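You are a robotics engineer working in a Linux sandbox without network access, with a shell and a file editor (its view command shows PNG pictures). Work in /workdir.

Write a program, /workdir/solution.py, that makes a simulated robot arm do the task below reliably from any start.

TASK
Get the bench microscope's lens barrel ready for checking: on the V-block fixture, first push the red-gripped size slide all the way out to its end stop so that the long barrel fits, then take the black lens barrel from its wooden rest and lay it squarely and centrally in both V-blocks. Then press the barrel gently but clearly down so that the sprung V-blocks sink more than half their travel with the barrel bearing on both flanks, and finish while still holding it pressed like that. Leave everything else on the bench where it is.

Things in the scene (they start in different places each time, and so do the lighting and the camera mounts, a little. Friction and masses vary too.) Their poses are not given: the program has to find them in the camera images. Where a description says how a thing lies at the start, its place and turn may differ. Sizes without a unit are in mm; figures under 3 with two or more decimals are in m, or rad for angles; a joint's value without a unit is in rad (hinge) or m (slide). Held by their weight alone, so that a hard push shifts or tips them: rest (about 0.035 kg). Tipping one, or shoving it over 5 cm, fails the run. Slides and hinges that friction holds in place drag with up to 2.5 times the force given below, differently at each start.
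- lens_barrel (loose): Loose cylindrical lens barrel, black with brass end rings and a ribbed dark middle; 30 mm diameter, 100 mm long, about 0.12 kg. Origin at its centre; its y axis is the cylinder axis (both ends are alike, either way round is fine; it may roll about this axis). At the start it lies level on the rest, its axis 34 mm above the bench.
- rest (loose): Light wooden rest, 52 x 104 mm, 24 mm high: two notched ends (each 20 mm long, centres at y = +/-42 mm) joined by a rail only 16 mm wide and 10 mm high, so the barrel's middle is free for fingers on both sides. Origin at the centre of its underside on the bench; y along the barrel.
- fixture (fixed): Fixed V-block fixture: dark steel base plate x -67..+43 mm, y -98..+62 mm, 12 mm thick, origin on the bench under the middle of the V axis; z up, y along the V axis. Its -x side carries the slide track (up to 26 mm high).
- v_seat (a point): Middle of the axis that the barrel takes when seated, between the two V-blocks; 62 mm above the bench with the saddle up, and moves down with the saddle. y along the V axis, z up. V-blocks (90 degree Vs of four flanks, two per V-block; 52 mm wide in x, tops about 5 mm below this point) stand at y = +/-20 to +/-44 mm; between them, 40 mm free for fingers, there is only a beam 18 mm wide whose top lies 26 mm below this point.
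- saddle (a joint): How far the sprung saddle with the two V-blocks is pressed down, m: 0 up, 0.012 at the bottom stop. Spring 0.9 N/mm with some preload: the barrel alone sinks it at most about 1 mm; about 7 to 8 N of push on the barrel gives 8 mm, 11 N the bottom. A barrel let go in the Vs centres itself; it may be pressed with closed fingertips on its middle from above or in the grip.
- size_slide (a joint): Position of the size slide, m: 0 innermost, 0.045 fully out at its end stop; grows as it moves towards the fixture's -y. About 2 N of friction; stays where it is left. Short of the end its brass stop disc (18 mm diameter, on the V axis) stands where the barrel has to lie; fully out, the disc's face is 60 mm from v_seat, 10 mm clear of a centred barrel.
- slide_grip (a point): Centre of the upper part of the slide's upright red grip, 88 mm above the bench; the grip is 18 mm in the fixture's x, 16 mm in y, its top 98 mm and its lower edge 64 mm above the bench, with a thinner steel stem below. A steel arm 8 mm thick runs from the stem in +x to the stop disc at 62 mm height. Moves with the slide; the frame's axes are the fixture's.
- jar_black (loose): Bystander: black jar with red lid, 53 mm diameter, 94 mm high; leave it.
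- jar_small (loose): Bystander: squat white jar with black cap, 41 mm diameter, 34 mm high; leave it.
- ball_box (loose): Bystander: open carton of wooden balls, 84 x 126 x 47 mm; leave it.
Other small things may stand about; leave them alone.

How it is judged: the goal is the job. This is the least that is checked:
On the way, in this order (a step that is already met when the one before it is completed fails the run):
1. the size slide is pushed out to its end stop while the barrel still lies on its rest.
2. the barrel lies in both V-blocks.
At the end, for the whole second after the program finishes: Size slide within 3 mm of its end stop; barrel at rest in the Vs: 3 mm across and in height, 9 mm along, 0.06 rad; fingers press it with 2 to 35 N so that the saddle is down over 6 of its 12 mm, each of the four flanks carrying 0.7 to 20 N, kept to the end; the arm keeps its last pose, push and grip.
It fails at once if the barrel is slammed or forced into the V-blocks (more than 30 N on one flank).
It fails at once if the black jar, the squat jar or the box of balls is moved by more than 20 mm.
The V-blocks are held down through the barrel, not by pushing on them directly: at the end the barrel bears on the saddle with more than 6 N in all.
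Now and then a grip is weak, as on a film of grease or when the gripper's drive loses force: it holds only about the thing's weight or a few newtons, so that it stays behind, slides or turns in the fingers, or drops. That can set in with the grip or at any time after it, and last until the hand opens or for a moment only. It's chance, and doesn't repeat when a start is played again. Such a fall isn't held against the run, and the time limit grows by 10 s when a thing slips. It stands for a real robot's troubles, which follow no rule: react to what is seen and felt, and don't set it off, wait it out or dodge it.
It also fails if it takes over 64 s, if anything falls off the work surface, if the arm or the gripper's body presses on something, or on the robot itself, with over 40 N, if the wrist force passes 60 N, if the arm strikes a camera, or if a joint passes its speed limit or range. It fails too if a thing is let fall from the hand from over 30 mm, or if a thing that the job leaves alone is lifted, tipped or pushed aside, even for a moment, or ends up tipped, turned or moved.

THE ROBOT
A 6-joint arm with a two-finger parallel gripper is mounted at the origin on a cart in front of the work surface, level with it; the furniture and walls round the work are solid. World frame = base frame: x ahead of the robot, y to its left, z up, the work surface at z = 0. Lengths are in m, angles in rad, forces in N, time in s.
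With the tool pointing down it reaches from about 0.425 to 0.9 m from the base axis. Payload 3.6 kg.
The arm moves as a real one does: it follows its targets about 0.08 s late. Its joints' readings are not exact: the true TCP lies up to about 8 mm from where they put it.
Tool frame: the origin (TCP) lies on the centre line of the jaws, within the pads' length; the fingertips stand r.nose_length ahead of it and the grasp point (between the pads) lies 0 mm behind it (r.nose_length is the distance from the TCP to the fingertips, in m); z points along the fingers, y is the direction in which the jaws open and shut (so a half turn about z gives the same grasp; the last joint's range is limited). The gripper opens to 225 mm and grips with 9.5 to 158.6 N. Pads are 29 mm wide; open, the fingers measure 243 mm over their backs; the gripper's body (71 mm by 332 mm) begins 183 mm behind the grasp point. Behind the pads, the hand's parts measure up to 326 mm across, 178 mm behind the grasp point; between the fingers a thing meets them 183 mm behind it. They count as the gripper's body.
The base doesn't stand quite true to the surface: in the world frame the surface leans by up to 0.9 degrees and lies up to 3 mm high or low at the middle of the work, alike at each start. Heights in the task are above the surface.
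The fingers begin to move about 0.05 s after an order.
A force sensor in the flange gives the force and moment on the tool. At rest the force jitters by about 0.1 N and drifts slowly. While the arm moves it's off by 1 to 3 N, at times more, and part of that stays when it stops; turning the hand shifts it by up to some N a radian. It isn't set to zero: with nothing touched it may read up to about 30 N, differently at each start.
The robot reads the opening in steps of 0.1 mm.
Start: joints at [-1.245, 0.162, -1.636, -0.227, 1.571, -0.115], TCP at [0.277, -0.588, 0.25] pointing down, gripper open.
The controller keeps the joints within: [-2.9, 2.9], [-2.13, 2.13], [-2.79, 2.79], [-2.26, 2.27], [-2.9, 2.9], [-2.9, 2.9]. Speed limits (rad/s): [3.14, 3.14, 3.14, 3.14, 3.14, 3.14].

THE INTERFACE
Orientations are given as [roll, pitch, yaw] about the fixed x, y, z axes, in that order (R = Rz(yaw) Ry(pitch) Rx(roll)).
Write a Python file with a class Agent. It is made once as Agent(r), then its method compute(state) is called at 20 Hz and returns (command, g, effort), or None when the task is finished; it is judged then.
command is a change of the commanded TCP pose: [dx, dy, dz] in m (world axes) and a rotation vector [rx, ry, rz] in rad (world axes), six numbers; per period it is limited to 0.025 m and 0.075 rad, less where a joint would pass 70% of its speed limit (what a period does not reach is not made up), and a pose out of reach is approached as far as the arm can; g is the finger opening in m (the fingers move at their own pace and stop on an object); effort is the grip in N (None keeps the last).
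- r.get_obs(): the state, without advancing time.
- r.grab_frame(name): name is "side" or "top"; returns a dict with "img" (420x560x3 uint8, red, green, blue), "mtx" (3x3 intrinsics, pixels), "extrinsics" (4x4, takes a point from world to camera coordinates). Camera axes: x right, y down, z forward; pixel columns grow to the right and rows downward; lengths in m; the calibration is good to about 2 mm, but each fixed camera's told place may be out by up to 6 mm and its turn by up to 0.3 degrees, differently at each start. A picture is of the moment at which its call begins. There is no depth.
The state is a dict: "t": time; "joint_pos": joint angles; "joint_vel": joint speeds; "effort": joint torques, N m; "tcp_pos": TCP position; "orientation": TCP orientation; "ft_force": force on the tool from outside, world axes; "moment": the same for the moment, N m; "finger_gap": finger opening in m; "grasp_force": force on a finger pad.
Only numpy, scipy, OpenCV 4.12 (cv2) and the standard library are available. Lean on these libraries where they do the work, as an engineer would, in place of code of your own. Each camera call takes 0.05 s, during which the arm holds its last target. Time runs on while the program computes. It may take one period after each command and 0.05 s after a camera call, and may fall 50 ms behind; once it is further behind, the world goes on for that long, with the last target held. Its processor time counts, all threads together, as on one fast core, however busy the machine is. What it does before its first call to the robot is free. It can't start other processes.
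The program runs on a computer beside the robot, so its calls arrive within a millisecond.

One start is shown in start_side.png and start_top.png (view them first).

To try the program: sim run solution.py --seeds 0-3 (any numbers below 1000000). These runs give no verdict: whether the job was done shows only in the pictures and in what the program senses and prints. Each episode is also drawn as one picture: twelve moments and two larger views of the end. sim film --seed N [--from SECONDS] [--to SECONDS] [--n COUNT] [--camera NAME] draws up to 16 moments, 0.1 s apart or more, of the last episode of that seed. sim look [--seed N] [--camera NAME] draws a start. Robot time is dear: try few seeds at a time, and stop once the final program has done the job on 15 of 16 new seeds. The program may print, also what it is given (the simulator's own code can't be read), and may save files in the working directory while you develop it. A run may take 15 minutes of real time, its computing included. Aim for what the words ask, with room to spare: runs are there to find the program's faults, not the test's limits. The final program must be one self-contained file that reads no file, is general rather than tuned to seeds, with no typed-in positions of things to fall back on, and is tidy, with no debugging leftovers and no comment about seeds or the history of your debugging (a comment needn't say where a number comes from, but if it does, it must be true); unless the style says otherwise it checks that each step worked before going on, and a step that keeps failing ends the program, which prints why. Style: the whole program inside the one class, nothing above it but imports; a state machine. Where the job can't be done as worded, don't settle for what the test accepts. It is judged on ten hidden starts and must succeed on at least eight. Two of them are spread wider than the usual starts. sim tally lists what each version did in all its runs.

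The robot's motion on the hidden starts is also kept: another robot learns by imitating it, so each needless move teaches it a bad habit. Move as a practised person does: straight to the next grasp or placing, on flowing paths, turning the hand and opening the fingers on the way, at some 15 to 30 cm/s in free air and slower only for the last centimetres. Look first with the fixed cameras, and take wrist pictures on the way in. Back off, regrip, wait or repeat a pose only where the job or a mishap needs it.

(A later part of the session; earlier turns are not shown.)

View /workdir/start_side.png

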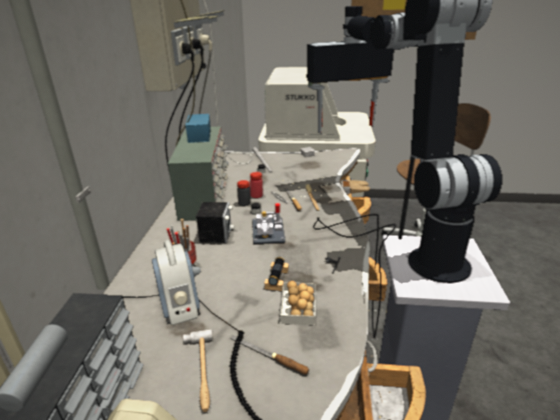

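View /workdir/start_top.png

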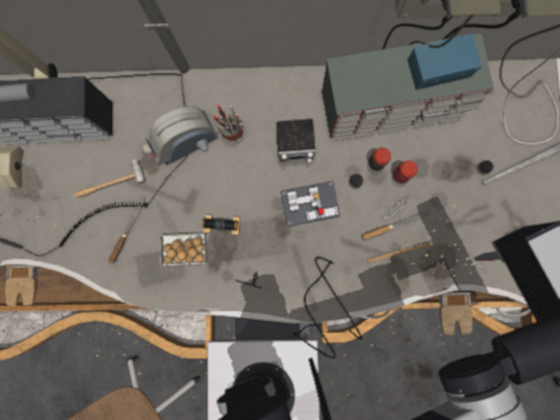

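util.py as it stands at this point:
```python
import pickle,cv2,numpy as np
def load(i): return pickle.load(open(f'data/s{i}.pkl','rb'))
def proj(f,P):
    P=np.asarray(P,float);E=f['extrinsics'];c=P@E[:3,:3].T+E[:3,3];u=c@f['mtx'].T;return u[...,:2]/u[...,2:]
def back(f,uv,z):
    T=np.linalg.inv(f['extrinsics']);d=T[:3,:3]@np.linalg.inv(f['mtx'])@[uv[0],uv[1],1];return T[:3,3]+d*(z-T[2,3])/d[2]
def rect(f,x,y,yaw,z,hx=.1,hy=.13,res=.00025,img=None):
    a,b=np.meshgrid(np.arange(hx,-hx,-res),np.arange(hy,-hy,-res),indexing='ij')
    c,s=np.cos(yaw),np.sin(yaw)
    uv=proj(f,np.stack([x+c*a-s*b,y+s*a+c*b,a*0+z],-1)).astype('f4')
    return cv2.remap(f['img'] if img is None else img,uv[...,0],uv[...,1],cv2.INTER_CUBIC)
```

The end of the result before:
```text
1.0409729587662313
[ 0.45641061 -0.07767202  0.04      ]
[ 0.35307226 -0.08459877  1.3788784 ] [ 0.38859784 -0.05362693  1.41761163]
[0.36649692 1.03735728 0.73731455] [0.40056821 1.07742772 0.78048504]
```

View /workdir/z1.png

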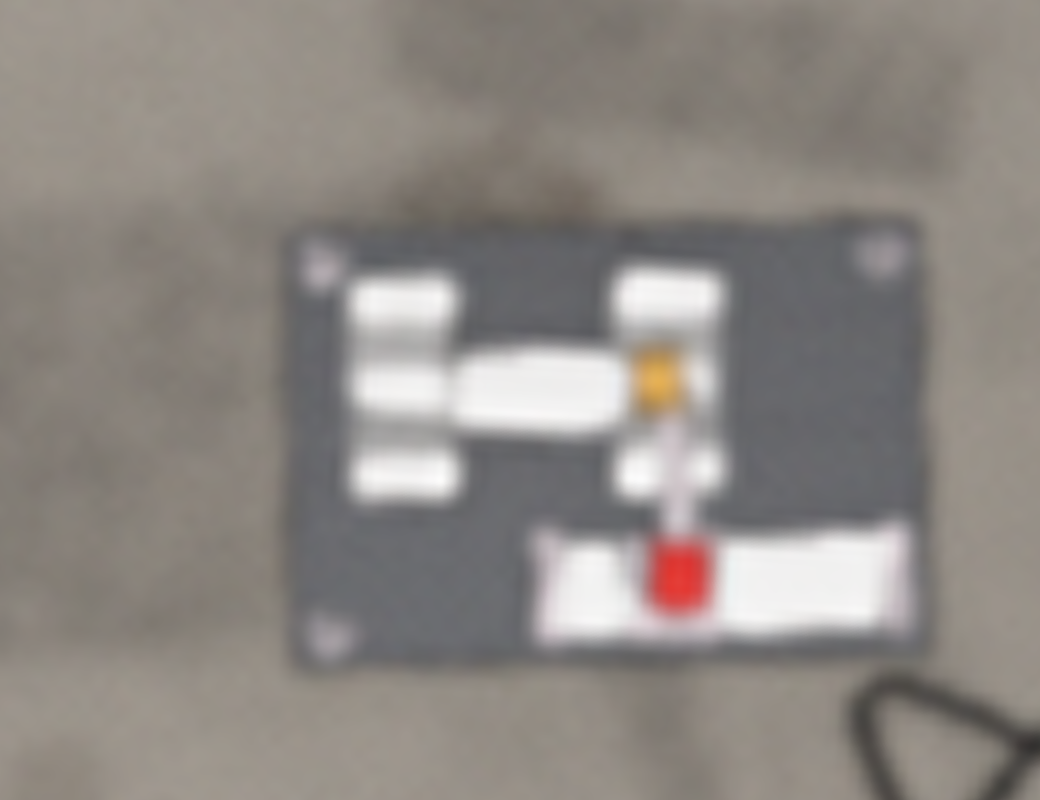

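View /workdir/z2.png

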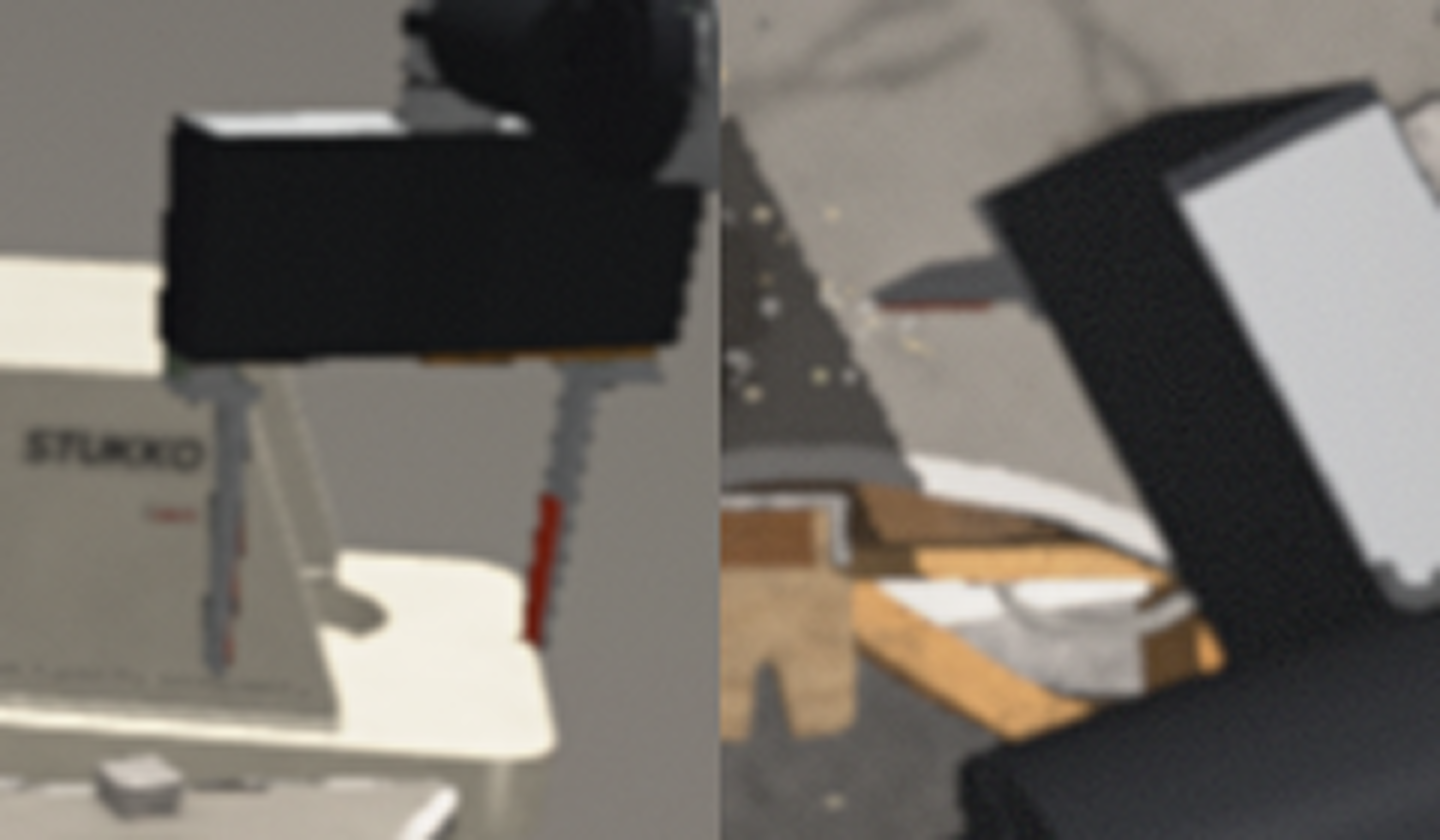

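```bash
cd /workdir; cat > vis.py <<'E'
import itertools, time
import cv2, numpy as np
from scipy.spatial.transform import Rotation
cv2.setNumThreads(1)
class V:
    @staticmethod
    def box(x0,x1,y0,y1,z0,z1):
        return np.array(list(itertools.product((x0,x1),(y0,y1),(z0,z1))))/1000
    @staticmethod
    def rod(radius,y0,y1,z=0):
        a=np.linspace(0,2*np.pi,16,endpoint=False)
        return np.array([(radius*np.cos(t),y,z+radius*np.sin(t)) for t in a for y in (y0,y1)])/1000
    @staticmethod
    def project(frame,points):
        E=frame['extrinsics'];u=(points@E[:3,:3].T+E[:3,3])@frame['mtx'].T
        return u[...,:2]/u[...,2:]
    @staticmethod
    def placed(parts,pos,yaw,pitch=0.):
        R=Rotation.from_euler('xz',[pitch,yaw]).as_matrix()
        return [(m,v@R.T+pos) for m,v in parts]
    G=dict(gx=-49.,gy=-24.,tx=-48.,tw=12.,t0=-92.,t1=-2.,tz=20.,dl=8.,vi=16.)
    def fixture(s,slide):
        g=s.G;b=s.box;y=g['gy']-1000*slide;f=-15-1000*slide
        P=[(0,b(-67,43,-98,62,0,12)),(1,b(g['tx']-g['tw'],g['tx']+g['tw'],g['t0'],g['t1'],g['tz']-1,g['tz'])),(1,b(-9,9,-44,44,35,36))]
        for a,c in((-44,-20),(20,44)):
            for k in(-1,1):
                P+=[(2,b(k*7,k*26,a,c,30,50)),(1,b(k*g['vi'],k*26,a,c,56,57))]
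        P+=[(1,b(g['gx'],0,y-4,y+4,62,66)),(4,s.rod(9,f-g['dl'],f,62)),(3,b(g['gx']-9,g['gx']+9,y-8,y+8,64,98))]
        return P
    def barrel(s):
        return [(1,s.rod(15,-50,50)),(0,s.rod(15,-45,45)),(2,s.rod(15.5,-14,14))]
    def rest(s):
        return [(3,s.box(-26,26,a,c,-34,-10)) for a,c in((-52,-32),(32,52))]
    @staticmethod
    def bandpass(a):
        return a-cv2.GaussianBlur(a,(0,0),2.5).reshape(a.shape)
    def render(s,frame,parts,corner,size,n=4):
        label=np.zeros((size[1]*n,size[0]*n),np.uint8)
        for m,v in parts:
            uv=((s.project(frame,v)-corner+.5)*n-.5)*16
            cv2.fillConvexPoly(label,cv2.convexHull(np.rint(uv).astype(np.int32)),m+1,cv2.LINE_8,4)
        ms=sorted({m for m,_ in parts})
        cover=np.dstack([cv2.resize(cv2.compare(label,m+1,cv2.CMP_EQ),tuple(size),interpolation=cv2.INTER_AREA) for m in ms]).astype(np.float32)/255
        return cv2.GaussianBlur(cover,(0,0),.8).reshape(cover.shape)
    def fit(s,frame,model,p,steps,iters=8):
        p=np.array(p,float);steps=np.array(steps,float)
        uv=s.project(frame,np.vstack([v for _,v in model(p)]))
        corner=np.maximum(uv.min(0).astype(int)-8,0);end=np.minimum(uv.max(0).astype(int)+9,frame['img'].shape[1::-1]);size=end-corner
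        seen=s.bandpass(np.sqrt(frame['img'][corner[1]:end[1],corner[0]:end[0]].astype(np.float32))).reshape(-1,3)
        def basis(q):
            c=s.bandpass(s.render(frame,model(q),corner,size));return c.reshape(-1,c.shape[2])
        w=np.ones((len(seen),1),np.float32)
        for it in range(iters):
            B=basis(p)
            col=np.linalg.solve((B*w).T@B+1e-3*np.eye(B.shape[1]),(B*w).T@seen)
            res=seen-B@col
            w=1/(1+(res**2).mean(1,keepdims=True)/.5**2)
            J=np.stack([((basis(p+d)-basis(p-d))@col/2).ravel() for d in np.diag(steps)],1)
            Jw=J*np.repeat(w,3)[:,None]
            d=np.linalg.solve(Jw.T@J+1e-3*np.eye(len(p)),Jw.T@res.ravel())
            d=np.clip(1.3*d,-2,2);p+=d*steps
            if abs(d).max()<.08:break
        near=abs(B).max(1)>.05
        return p,1-(res[near]**2).sum()/(seen[near]**2).sum(),col,it
    CELL=.003
    def plan(s,frame,z):
        x,y=np.meshgrid(np.arange(.25,.95,s.CELL),np.arange(-.55,.55,s.CELL),indexing='ij')
        grid=np.dstack([x,y,np.full_like(x,z)])
        uv=s.project(frame,grid).astype(np.float32)
        return grid,cv2.remap(frame['img'],uv,None,cv2.INTER_LINEAR,borderMode=cv2.BORDER_REPLICATE)
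    def sketch(s,parts,colours,yaw,half):
        a=np.full((2*half+1,2*half+1,3),colours[-1],np.uint8)
        for m,v in s.placed(parts,0,yaw):
            cv2.fillConvexPoly(a,cv2.convexHull(np.rint((v[:,1::-1]/s.CELL+half)*16).astype(np.int32)),colours[m],cv2.LINE_8,4)
        return cv2.GaussianBlur(a,(0,0),1)
    def search(s,frame,parts,colours,z,yaws,half):
        grid,plan=s.plan(frame,z)
        def feat(a):
            a=np.log(cv2.cvtColor(a,cv2.COLOR_RGB2GRAY).astype(np.float32)+10);return a-cv2.GaussianBlur(a,(0,0),5)
        plan=feat(plan);best=[]
        for yaw in yaws:
            m=cv2.matchTemplate(plan,feat(s.sketch(parts,colours,yaw,half)),cv2.TM_CCOEFF_NORMED)
            _,v,_,(j,i)=cv2.minMaxLoc(m);best.append((v,*grid[i+half,j+half,:2],yaw))
        return np.array(sorted(best,reverse=True))
E
cat > t1.py <<'E'
from util import *;from vis import *
v=V();T=[];T2=[];out=[]
g=lambda a:(a,a,a)
for i in range(24):
    d=load(i);f=d['top'][0];t=time.process_time()
    b=v.search(f,v.fixture(.008),[g(90),g(230),g(160),(220,40,40),(220,160,60),g(145)],.03,np.radians(np.arange(-180,180,10)),40)
    oth=[r[0] for r in b if np.hypot(*(r[1:3]-b[0,1:3]))>.03]
    t1=time.process_time()
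    p,q,col,it=v.fit(f,lambda p:v.placed(v.fixture(p[3]),[p[0],p[1],0],p[2]),[*b[0,1:],.008],[.0015,.0015,.02,.0015],15)
    t2=time.process_time()
    c=v.search(f,v.barrel(),[g(30),(150,120,50),g(50),g(145)],.034,np.radians(np.arange(-90,90,10)),24)
    oth2=[r[0] for r in c if np.hypot(*(r[1:3]-c[0,1:3]))>.03]
    t3=time.process_time()
    p2,q2,col2,it2=v.fit(f,lambda p:v.placed(v.rest()+v.barrel(),[p[0],p[1],.034],p[2]),c[0,1:],[.0015,.0015,.03],15)
    t4=time.process_time()
    print(i,'%.2f %.2f'%(b[0,0],max(oth,default=0)),p.round(4),'%.2f'%q,it,'| %.2f %.2f'%(c[0,0],max(oth2,default=0)),p2.round(4),'%.2f'%q2,it2,np.round([t1-t,t2-t1,t3-t2,t4-t3],2))
    out.append((p,p2))
    T.append(rect(f,*p[:3],.012,.09,.12,.0005));T2.append(rect(f,*p2[:3],.034,.05,.075,.0005))
pickle.dump(out,open('data/fits.pk','wb'))
cv2.imwrite('z1.png',np.vstack([np.hstack(T[j*4:j*4+4]) for j in range(6)])[::,::,::-1])
cv2.imwrite('z2.png',np.vstack([np.hstack(T2[j*4:j*4+4]) for j in range(6)])[...,::-1])
E
OMP_NUM_THREADS=1 python3 t1.py
```

```text
0 0.70 0.30 [ 0.4589 -0.1049  0.3064  0.0075] 0.75 4 | 0.81 0.66 [0.4304 0.1757 0.3194] 0.57 3 [0.06 0.06 0.02 0.02]
1 0.59 0.31 [ 0.5733 -0.1582 -0.3477  0.0181] 0.84 4 | 0.85 0.54 [ 0.4979  0.2023 -0.1531] 0.49 10 [0.05 0.06 0.02 0.05]
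2 0.73 0.33 [ 0.5256 -0.0314 -0.2908  0.0102] 0.68 3 | 0.72 0.62 [ 0.4813  0.3073 -0.2596] 0.41 9 [0.06 0.05 0.02 0.04]
3 0.78 0.37 [ 0.4578 -0.081   0.0547  0.0092] 0.82 3 | 0.80 0.66 [ 0.5127  0.1194 -0.8711] 0.61 2 [0.06 0.04 0.02 0.02]
4 0.69 0.31 [ 0.5647 -0.1259 -0.1565  0.0092] 0.81 2 | 0.88 0.61 [ 0.4615  0.213  -0.7285] 0.64 4 [0.06 0.03 0.02 0.03]
5 0.73 0.33 [ 0.5552 -0.1034 -0.3005  0.01  ] 0.86 2 | 0.80 0.62 [ 0.4373  0.1977 -0.0578] 0.52 10 [0.06 0.04 0.02 0.04]
6 0.71 0.32 [ 0.4561 -0.1442 -0.0913  0.0015] 0.77 3 | 0.79 0.60 [0.5008 0.2578 0.2465] 0.49 6 [0.06 0.04 0.02 0.03]
7 0.65 0.37 [ 0.6208  0.0126 -0.1919  0.0073] 0.86 1 | 0.79 0.58 [0.5046 0.2471 0.4386] 0.55 4 [0.06 0.02 0.02 0.03]
8 0.71 0.38 [ 0.5429 -0.0282  0.1955  0.0059] 0.85 4 | 0.85 0.60 [ 0.6437  0.0828 -0.4095] 0.58 9 [0.06 0.06 0.02 0.05]
9 0.77 0.33 [ 0.5116 -0.0582  0.1885  0.0016] 0.81 3 | 0.81 0.60 [0.5879 0.2319 0.7382] 0.60 3 [0.06 0.05 0.02 0.02]
10 0.74 0.36 [ 0.4764 -0.0367 -0.2534  0.0126] 0.84 4 | 0.87 0.61 [0.5928 0.1053 0.596 ] 0.76 3 [0.07 0.06 0.02 0.02]
11 0.69 0.29 [ 0.5227 -0.1695 -0.3287  0.0139] 0.76 4 | 0.81 0.68 [ 0.4761  0.2151 -0.5222] 0.47 8 [0.06 0.06 0.02 0.05]
12 0.68 0.35 [ 0.5587  0.0558 -0.2337  0.0038] 0.83 3 | 0.86 0.61 [ 0.5298  0.2506 -0.3455] 0.58 7 [0.06 0.04 0.02 0.04]
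13 0.77 0.40 [ 0.4997 -0.1211 -0.1748  0.0023] 0.82 4 | 0.81 0.61 [ 0.4661  0.1431 -0.7043] 0.68 6 [0.06 0.06 0.02 0.04]
14 0.73 0.35 [ 0.4911 -0.0226  0.2503  0.0137] 0.83 4 | 0.84 0.60 [0.5958 0.2324 0.4903] 0.63 5 [0.06 0.06 0.02 0.03]
15 0.65 0.33 [ 0.6081  0.0017 -0.3219  0.0123] 0.82 3 | 0.85 0.62 [ 0.5222  0.262  -0.1166] 0.64 6 [0.06 0.05 0.02 0.04]
16 0.72 0.32 [ 0.558  -0.0063 -0.2969  0.0174] 0.75 14 | 0.81 0.61 [ 0.5876  0.2178 -0.1885] 0.49 14 [0.06 0.18 0.02 0.07]
17 0.75 0.39 [ 0.5407 -0.1233 -0.098   0.0031] 0.83 3 | 0.73 0.59 [0.573  0.24   0.0875] 0.48 10 [0.06 0.04 0.02 0.05]
18 0.74 0.30 [ 0.4537 -0.1427 -0.1125  0.0037] 0.78 3 | 0.85 0.61 [0.6249 0.0852 0.2816] 0.58 2 [0.06 0.04 0.02 0.02]
19 0.83 0.34 [ 0.5173 -0.0154 -0.3086  0.0095] 0.88 2 | 0.84 0.62 [0.4807 0.2747 0.1905] 0.60 6 [0.06 0.04 0.02 0.03]
20 0.66 0.26 [ 0.5094 -0.1646  0.0155  0.0069] 0.66 2 | 0.63 0.58 [0.4883 0.1639 0.5858] 0.64 3 [0.06 0.03 0.02 0.02]
21 0.59 0.30 [ 0.5944 -0.1016 -0.2921  0.021 ] 0.80 14 | 0.84 0.62 [ 0.4684  0.2254 -0.1474] 0.64 4 [0.06 0.2  0.02 0.03]
22 0.58 0.32 [ 0.5632 -0.1611  0.0994  0.0111] 0.83 3 | 0.76 0.62 [0.4274 0.1214 0.1955] 0.60 3 [0.06 0.05 0.02 0.02]
23 0.67 0.28 [ 0.6107 -0.0094 -0.2772  0.0024] 0.78 4 | 0.78 0.68 [ 0.571   0.2392 -0.0893] 0.53 7 [0.06 0.06 0.02 0.04]
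```

View /workdir/z1.png

View /workdir/z2.png

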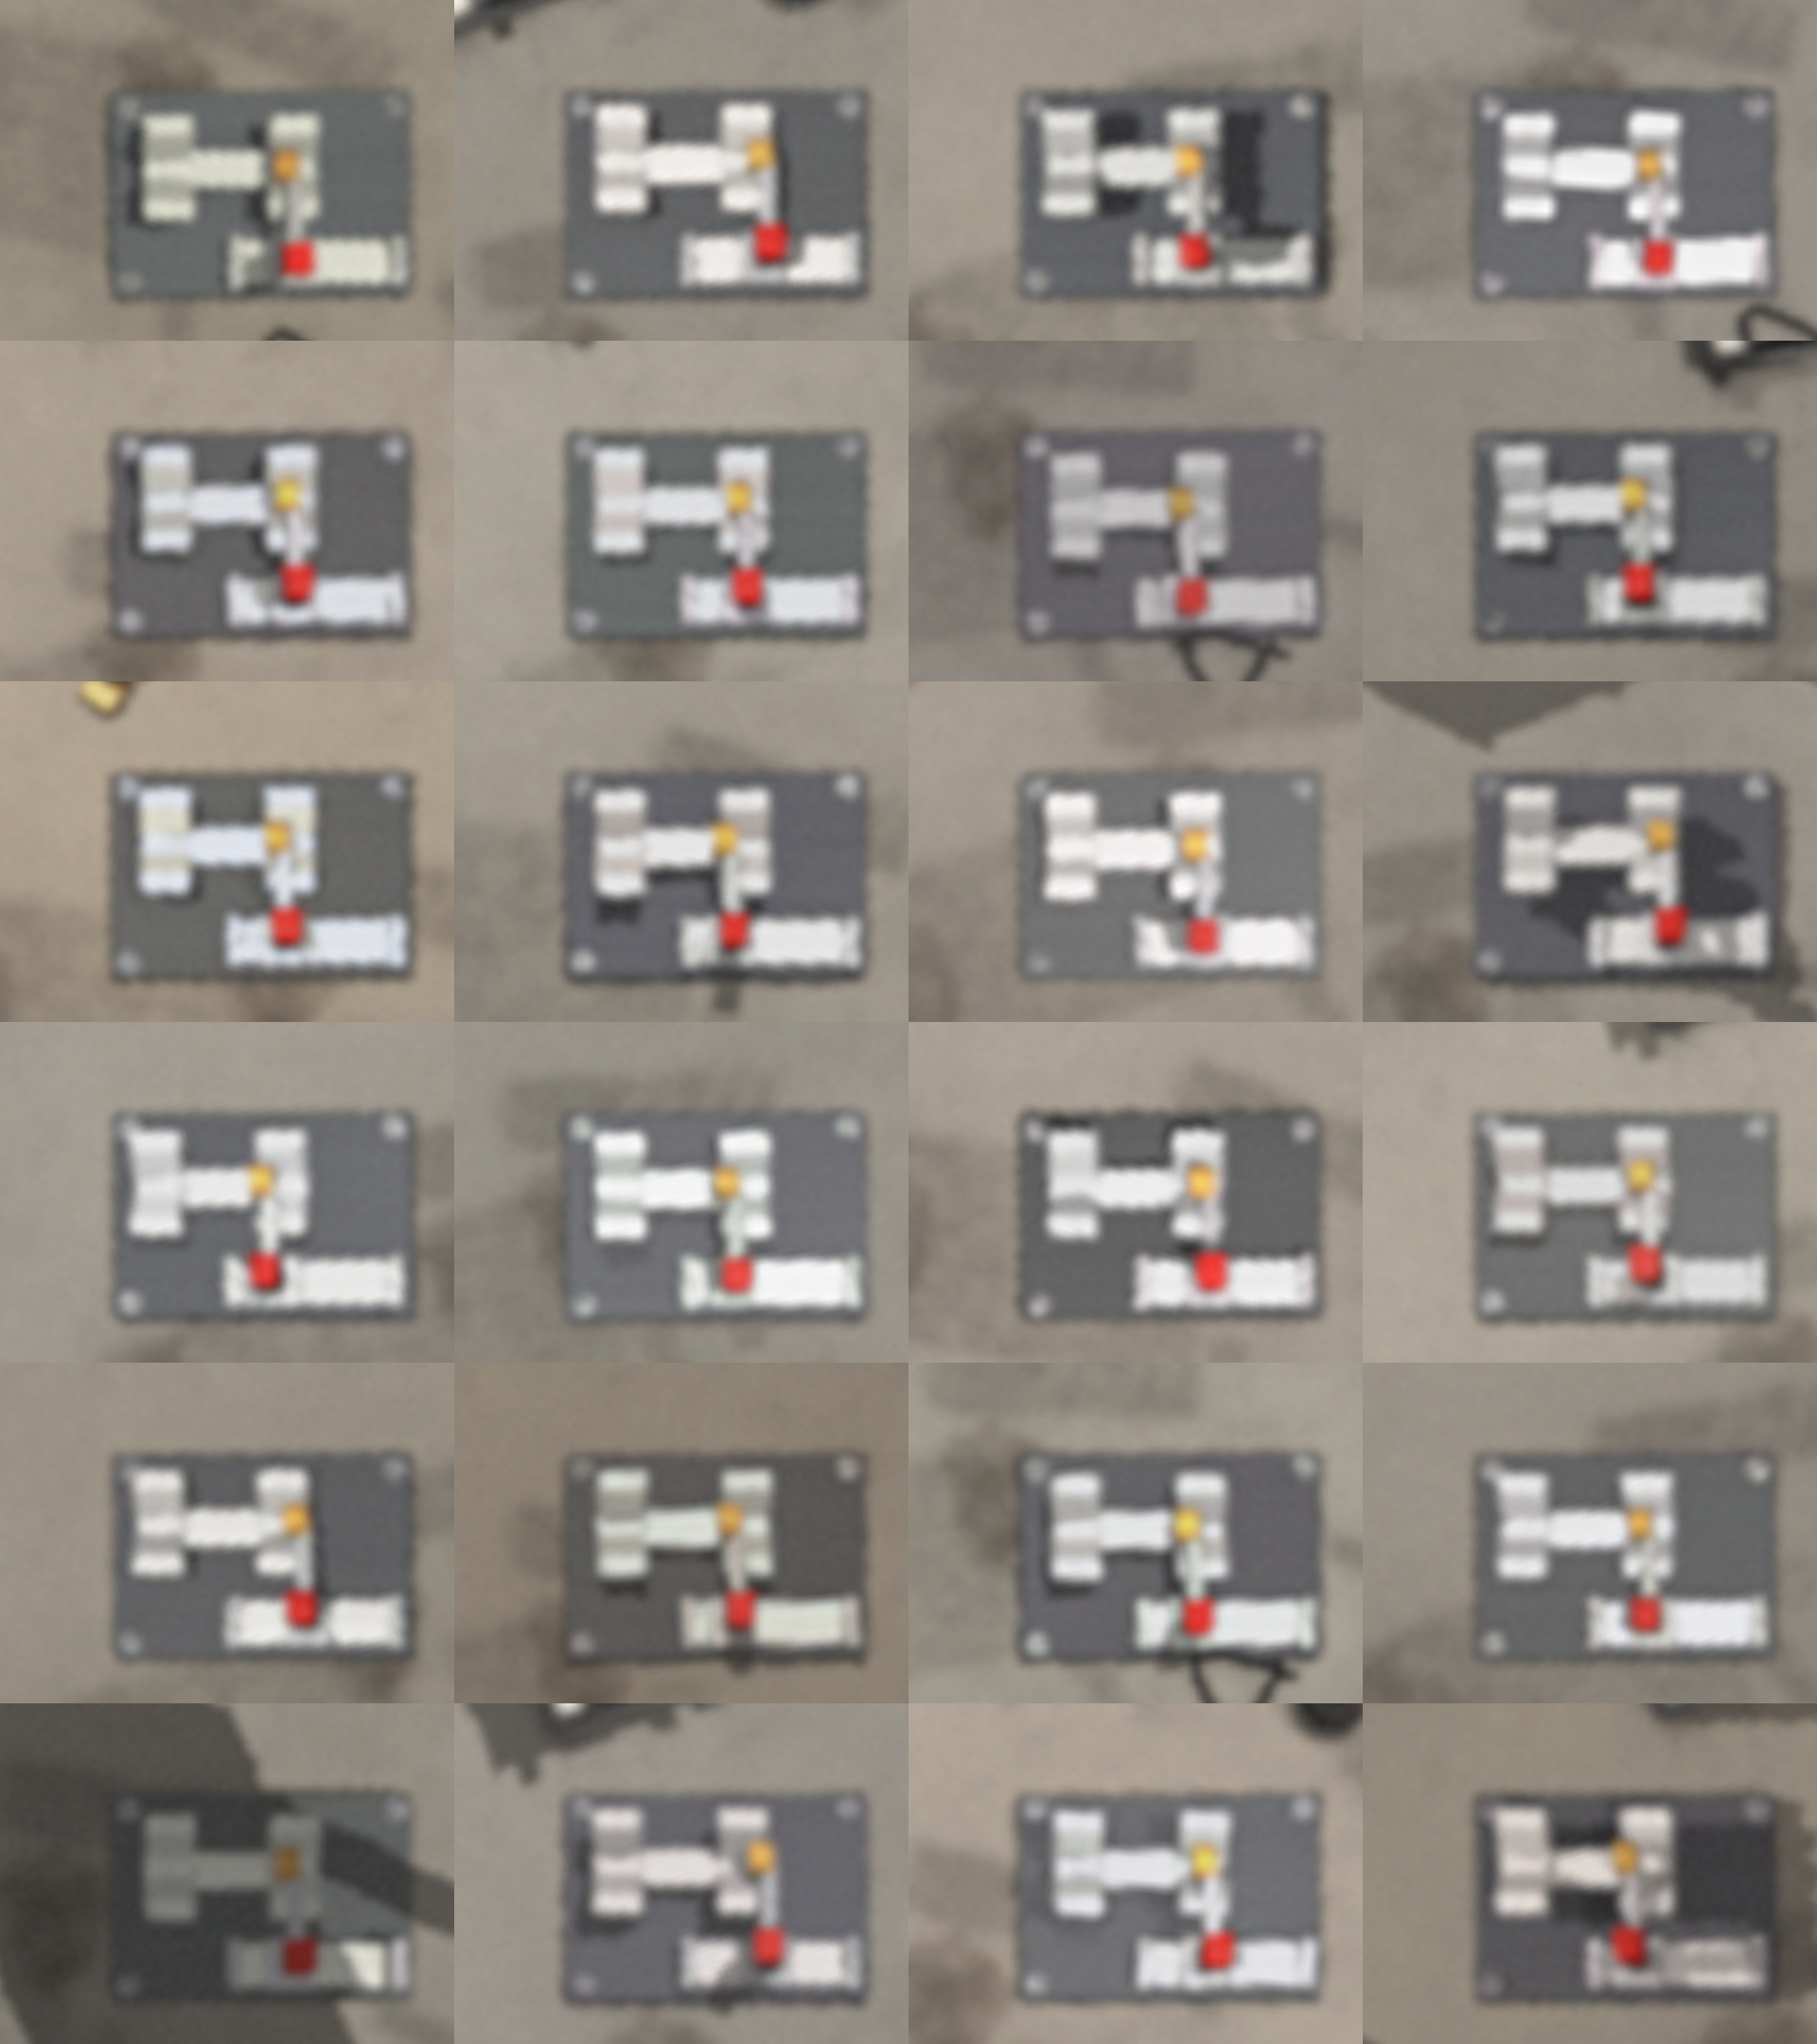

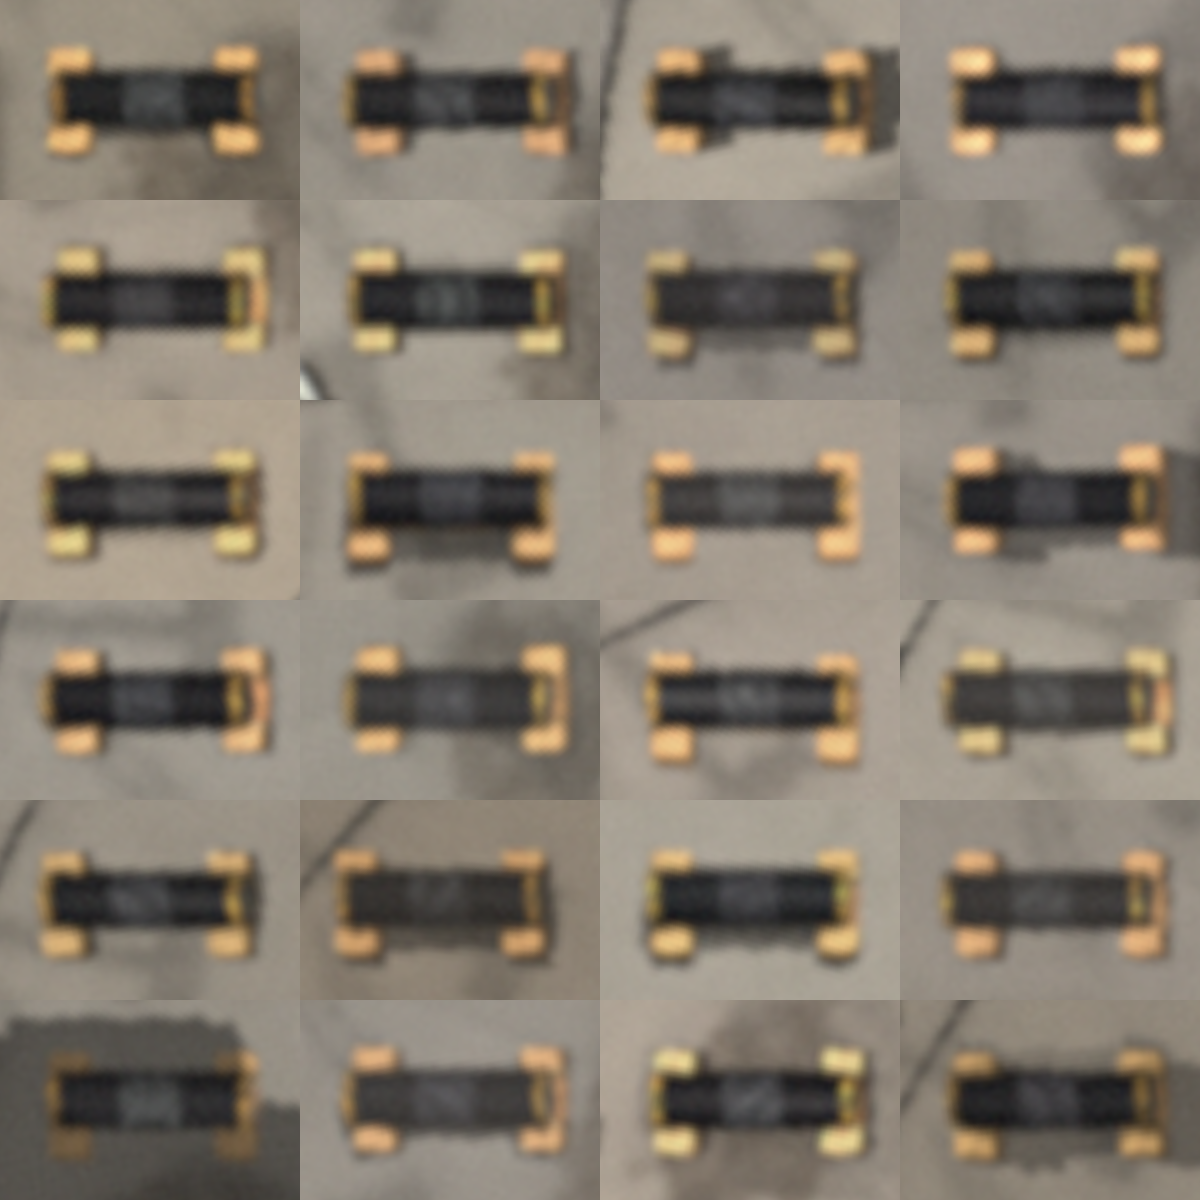

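```bash
cd /workdir; { cat vis.py; cat <<'E'
import pickle
class Agent(V):
    def __init__(s,r):
        s.r=r;s.gen=s.run();s.log=[];s.pics=[]
    def compute(s,st):
        s.st=st;s.log.append(st)
        return next(s.gen,None)
    def go(s,p,yaw,g,T):
        p0,y0=s.p.copy(),s.yaw;n=int(T*20)
        for k in range(1,n+1):
            u=k/n;u=u*u*(3-2*u);q=p0+(np.array(p)-p0)*u;y=y0+(yaw-y0)*u
            c=[*(q-s.p),0,0,y-s.yaw];s.p,s.yaw=q,y
            yield c,g,20
        for k in range(8): yield [0]*6,g,20
        s.pics.append(dict(st=s.r.get_obs(),cmd=s.p.copy(),top=s.r.grab_frame('top'),side=s.r.grab_frame('side')))
    def run(v):
        g=lambda a:(a,a,a)
        f=v.r.grab_frame('top');v.pics.append(dict(st=v.st,top=f,side=v.r.grab_frame('side')))
        b=v.search(f,v.fixture(.008),[g(90),g(230),g(160),(220,40,40),(220,160,60),g(145)],.03,np.radians(np.arange(-180,180,10)),40)
        p,q,col,it=v.fit(f,lambda p:v.placed(v.fixture(p[3]),[p[0],p[1],0],p[2]),[*b[0,1:],.008],[.0015,.0015,.02,.0015],15)
        c=v.search(f,v.barrel(),[g(30),(150,120,50),g(50),g(145)],.034,np.radians(np.arange(-90,90,10)),24)
        p2,q2,col2,it2=v.fit(f,lambda p:v.placed(v.rest()+v.barrel(),[p[0],p[1],.034],p[2]),c[0,1:],[.0015,.0015,.03],15)
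        v.p=v.st['tcp_pos'].copy();v.yaw=v.st['orientation'][2]
        R=Rotation.from_euler('z',p[2]).as_matrix();o=np.array([p[0],p[1],0])
        yield from v.go(o+R@[-.049,.02,.16],p[2]-np.pi/2,0,2.5)
        yield from v.go(o+R@[-.049,.02,.098],p[2]-np.pi/2,0,.7)
        yield from v.go(o+R@[-.049,.08,.12],p[2]-np.pi/2,0.06,.7)
        yield from v.go([p2[0],p2[1],.13],p2[2]-np.pi/2,0.06,1.5)
        yield from v.go([p2[0],p2[1],.08],p2[2]-np.pi/2,0.06,.6)
        pickle.dump(dict(pics=v.pics,log=v.log,fix=p,bar=p2),open('data/h%d.pkl'%time.time_ns(),'wb'))
E
} > probe2.py; time sim run probe2.py --seeds 0-5; i=0; for f in $(ls data/h*); do mv $f data/hov$i.pkl; i=$((i+1)); done; ls pics
python3 -c "
from util import *
T=[]
for i in (0,3,4):
  d=pickle.load(open(f'data/hov{i}.pkl','rb'));row=[]
  for k in (1,2,3,4,5):
    P=d['pics'][k];u=proj(P['side'],P['st']['tcp_pos']);x,y=u.astype(int)
    a=cv2.resize(P['side']['img'][y-70:y+30,x-30:x+30],None,fx=6,fy=6,interpolation=cv2.INTER_CUBIC)
    w=(u-[x-30,y-70]+.5)*6;cv2.circle(a,tuple(w.astype(int)),2,(0,255,0),-1);row.append(a)
    print(P['st']['tcp_pos']-P['cmd'],P['st']['ft_force'],P['st']['finger_gap'],P['st']['orientation'])
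  T.append(np.hstack(row))
cv2.imwrite('z1.png',np.vstack(T)[...,::-1])
cv2.imwrite('z2.png',np.vstack([np.hstack([d['pics'][k][c]['img'] for k in (2,3,5)]) for c in ('top','side')])[...,::-1])
"
```

View /workdir/z1.png

View /workdir/z2.png

```text
seed 0: ran (10.07 s, 0.17 s of it while the program computed)
  peaks (forces smoothed over 0.04 s; joint_speed as a share of its limit): {'wrist_N': 3.74, 'joint_speed': 0.33}
seed 1: ran (10.03 s, 0.13 s of it while the program computed)
  peaks (forces smoothed over 0.04 s; joint_speed as a share of its limit): {'wrist_N': 3.7, 'joint_speed': 0.2}
seed 2: ran (10.05 s, 0.15 s of it while the program computed)
  peaks (forces smoothed over 0.04 s; joint_speed as a share of its limit): {'wrist_N': 3.83, 'joint_speed': 0.38}
seed 3: ran (10.01 s, 0.11 s of it while the program computed)
  peaks (forces smoothed over 0.04 s; joint_speed as a share of its limit): {'wrist_N': 3.69, 'joint_speed': 0.38}
seed 4: ran (10.04 s, 0.14 s of it while the program computed)
  peaks (forces smoothed over 0.04 s; joint_speed as a share of its limit): {'wrist_N': 3.77, 'joint_speed': 0.34}
seed 5: ran (9.99 s, 0.09 s of it while the program computed)
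  peaks (forces smoothed over 0.04 s; joint_speed as a share of its limit): {'wrist_N': 3.79, 'joint_speed': 0.34}
seed 0 drawn, picture: /workdir/pics/film_32_0.png
seed 1 drawn, picture: /workdir/pics/film_32_1.png
seed 2 drawn, picture: /workdir/pics/film_32_2.png
seed 3 drawn, picture: /workdir/pics/film_32_3.png
seed 4 drawn, picture: /workdir/pics/film_32_4.png
seed 5 drawn, picture: /workdir/pics/film_32_5.png
6 run
film_32_0.png
film_32_1.png
film_32_2.png
film_32_3.png
film_32_4.png
film_32_5.png
look_1.png
look_2.png
[ 0.00016013 -0.00035568  0.00086263] [-0.7500818  -5.66398208 -1.25591423] 0.000452 [-3.14095675e+00 -5.37107968e-04 -1.26446214e+00]
[ 2.08082709e-05 -2.67577345e-04  4.22854475e-04] [-0.13001987 -5.25684902 -2.31621848] 0.000452 [ 3.14153552e+00  7.50305385e-05 -1.26449244e+00]
[-0.00180347  0.00051173 -0.00134717] [-0.67346825 -5.27325613 -2.88794258] 0.060003 [ 3.13881450e+00  1.97855914e-03 -1.26413146e+00]
[-0.00012872 -0.00024249  0.00046082] [-0.59024867 -6.10511871 -2.38706377] 0.060003 [ 3.14123755e+00  4.92216178e-05 -1.25151972e+00]
[ 8.16590813e-04 -2.65384578e-05  1.06473517e-03] [-0.37856251 -5.33090548 -1.46345604] 0.060003 [-3.14041905e+00 -1.60127545e-04 -1.25143214e+00]
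[ 0.00013425 -0.00036601  0.00077307] [ 3.35561436 -0.89526212  0.00535477] 0.000452 [-3.14111652e+00 -1.96351629e-04 -1.51622507e+00]
[ 3.33303536e-05 -2.43735053e-04  4.46234532e-04] [ 2.84723106 -0.81683093  1.01295692] 0.000452 [ 3.14149243e+00  6.82362163e-05 -1.51613075e+00]
[ 3.11509199e-05 -6.38406296e-05  4.90088289e-04] [ 3.1364515  -0.87982414 -0.34460593] 0.060003 [ 3.14157188e+00  5.55156649e-06 -1.51584309e+00]
[-0.00099131 -0.00045481  0.00024922] [ 2.80665376 -2.99328101 -0.24660253] 0.060003 [ 3.14027513e+00 -1.89433968e-03 -2.44211876e+00]
[ 0.00065247 -0.00021984  0.00090149] [ 3.36772936 -2.52832108 -0.19651655] 0.060003 [-3.14117396e+00  5.87775324e-04 -2.44197747e+00]
[-0.00031012 -0.00026629  0.00038722] [-7.5938199   2.79652597 -1.38288356] 0.000452 [ 3.14125383e+00 -3.11755698e-05 -1.87148872e+00]
[ 0.00065556 -0.00042075  0.00092214] [-6.69409887  2.65507291 -1.78714335] 0.000452 [-3.14071630e+00  2.41208072e-05 -1.87136308e+00]
[-4.44447476e-05 -2.10596970e-05  3.67891290e-04] [-6.97788857  2.62435946 -1.59339141] 0.060003 [ 3.14126613e+00 -3.59606622e-05 -1.87109099e+00]
[ 0.00010996 -0.0001462   0.00066916] [-6.56196961  1.64431129 -1.8199549 ] 0.060003 [-3.14137732e+00  9.96221784e-05 -1.62851415e+00]
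[-0.00016402 -0.00020866  0.00070519] [-6.82071613  1.39748287 -1.80711869] 0.060003 [ 3.14153891e+00 -2.08695323e-05 -1.62845734e+00]

real	0m38.849s
user	0m0.026s
sys	0m0.007s
```

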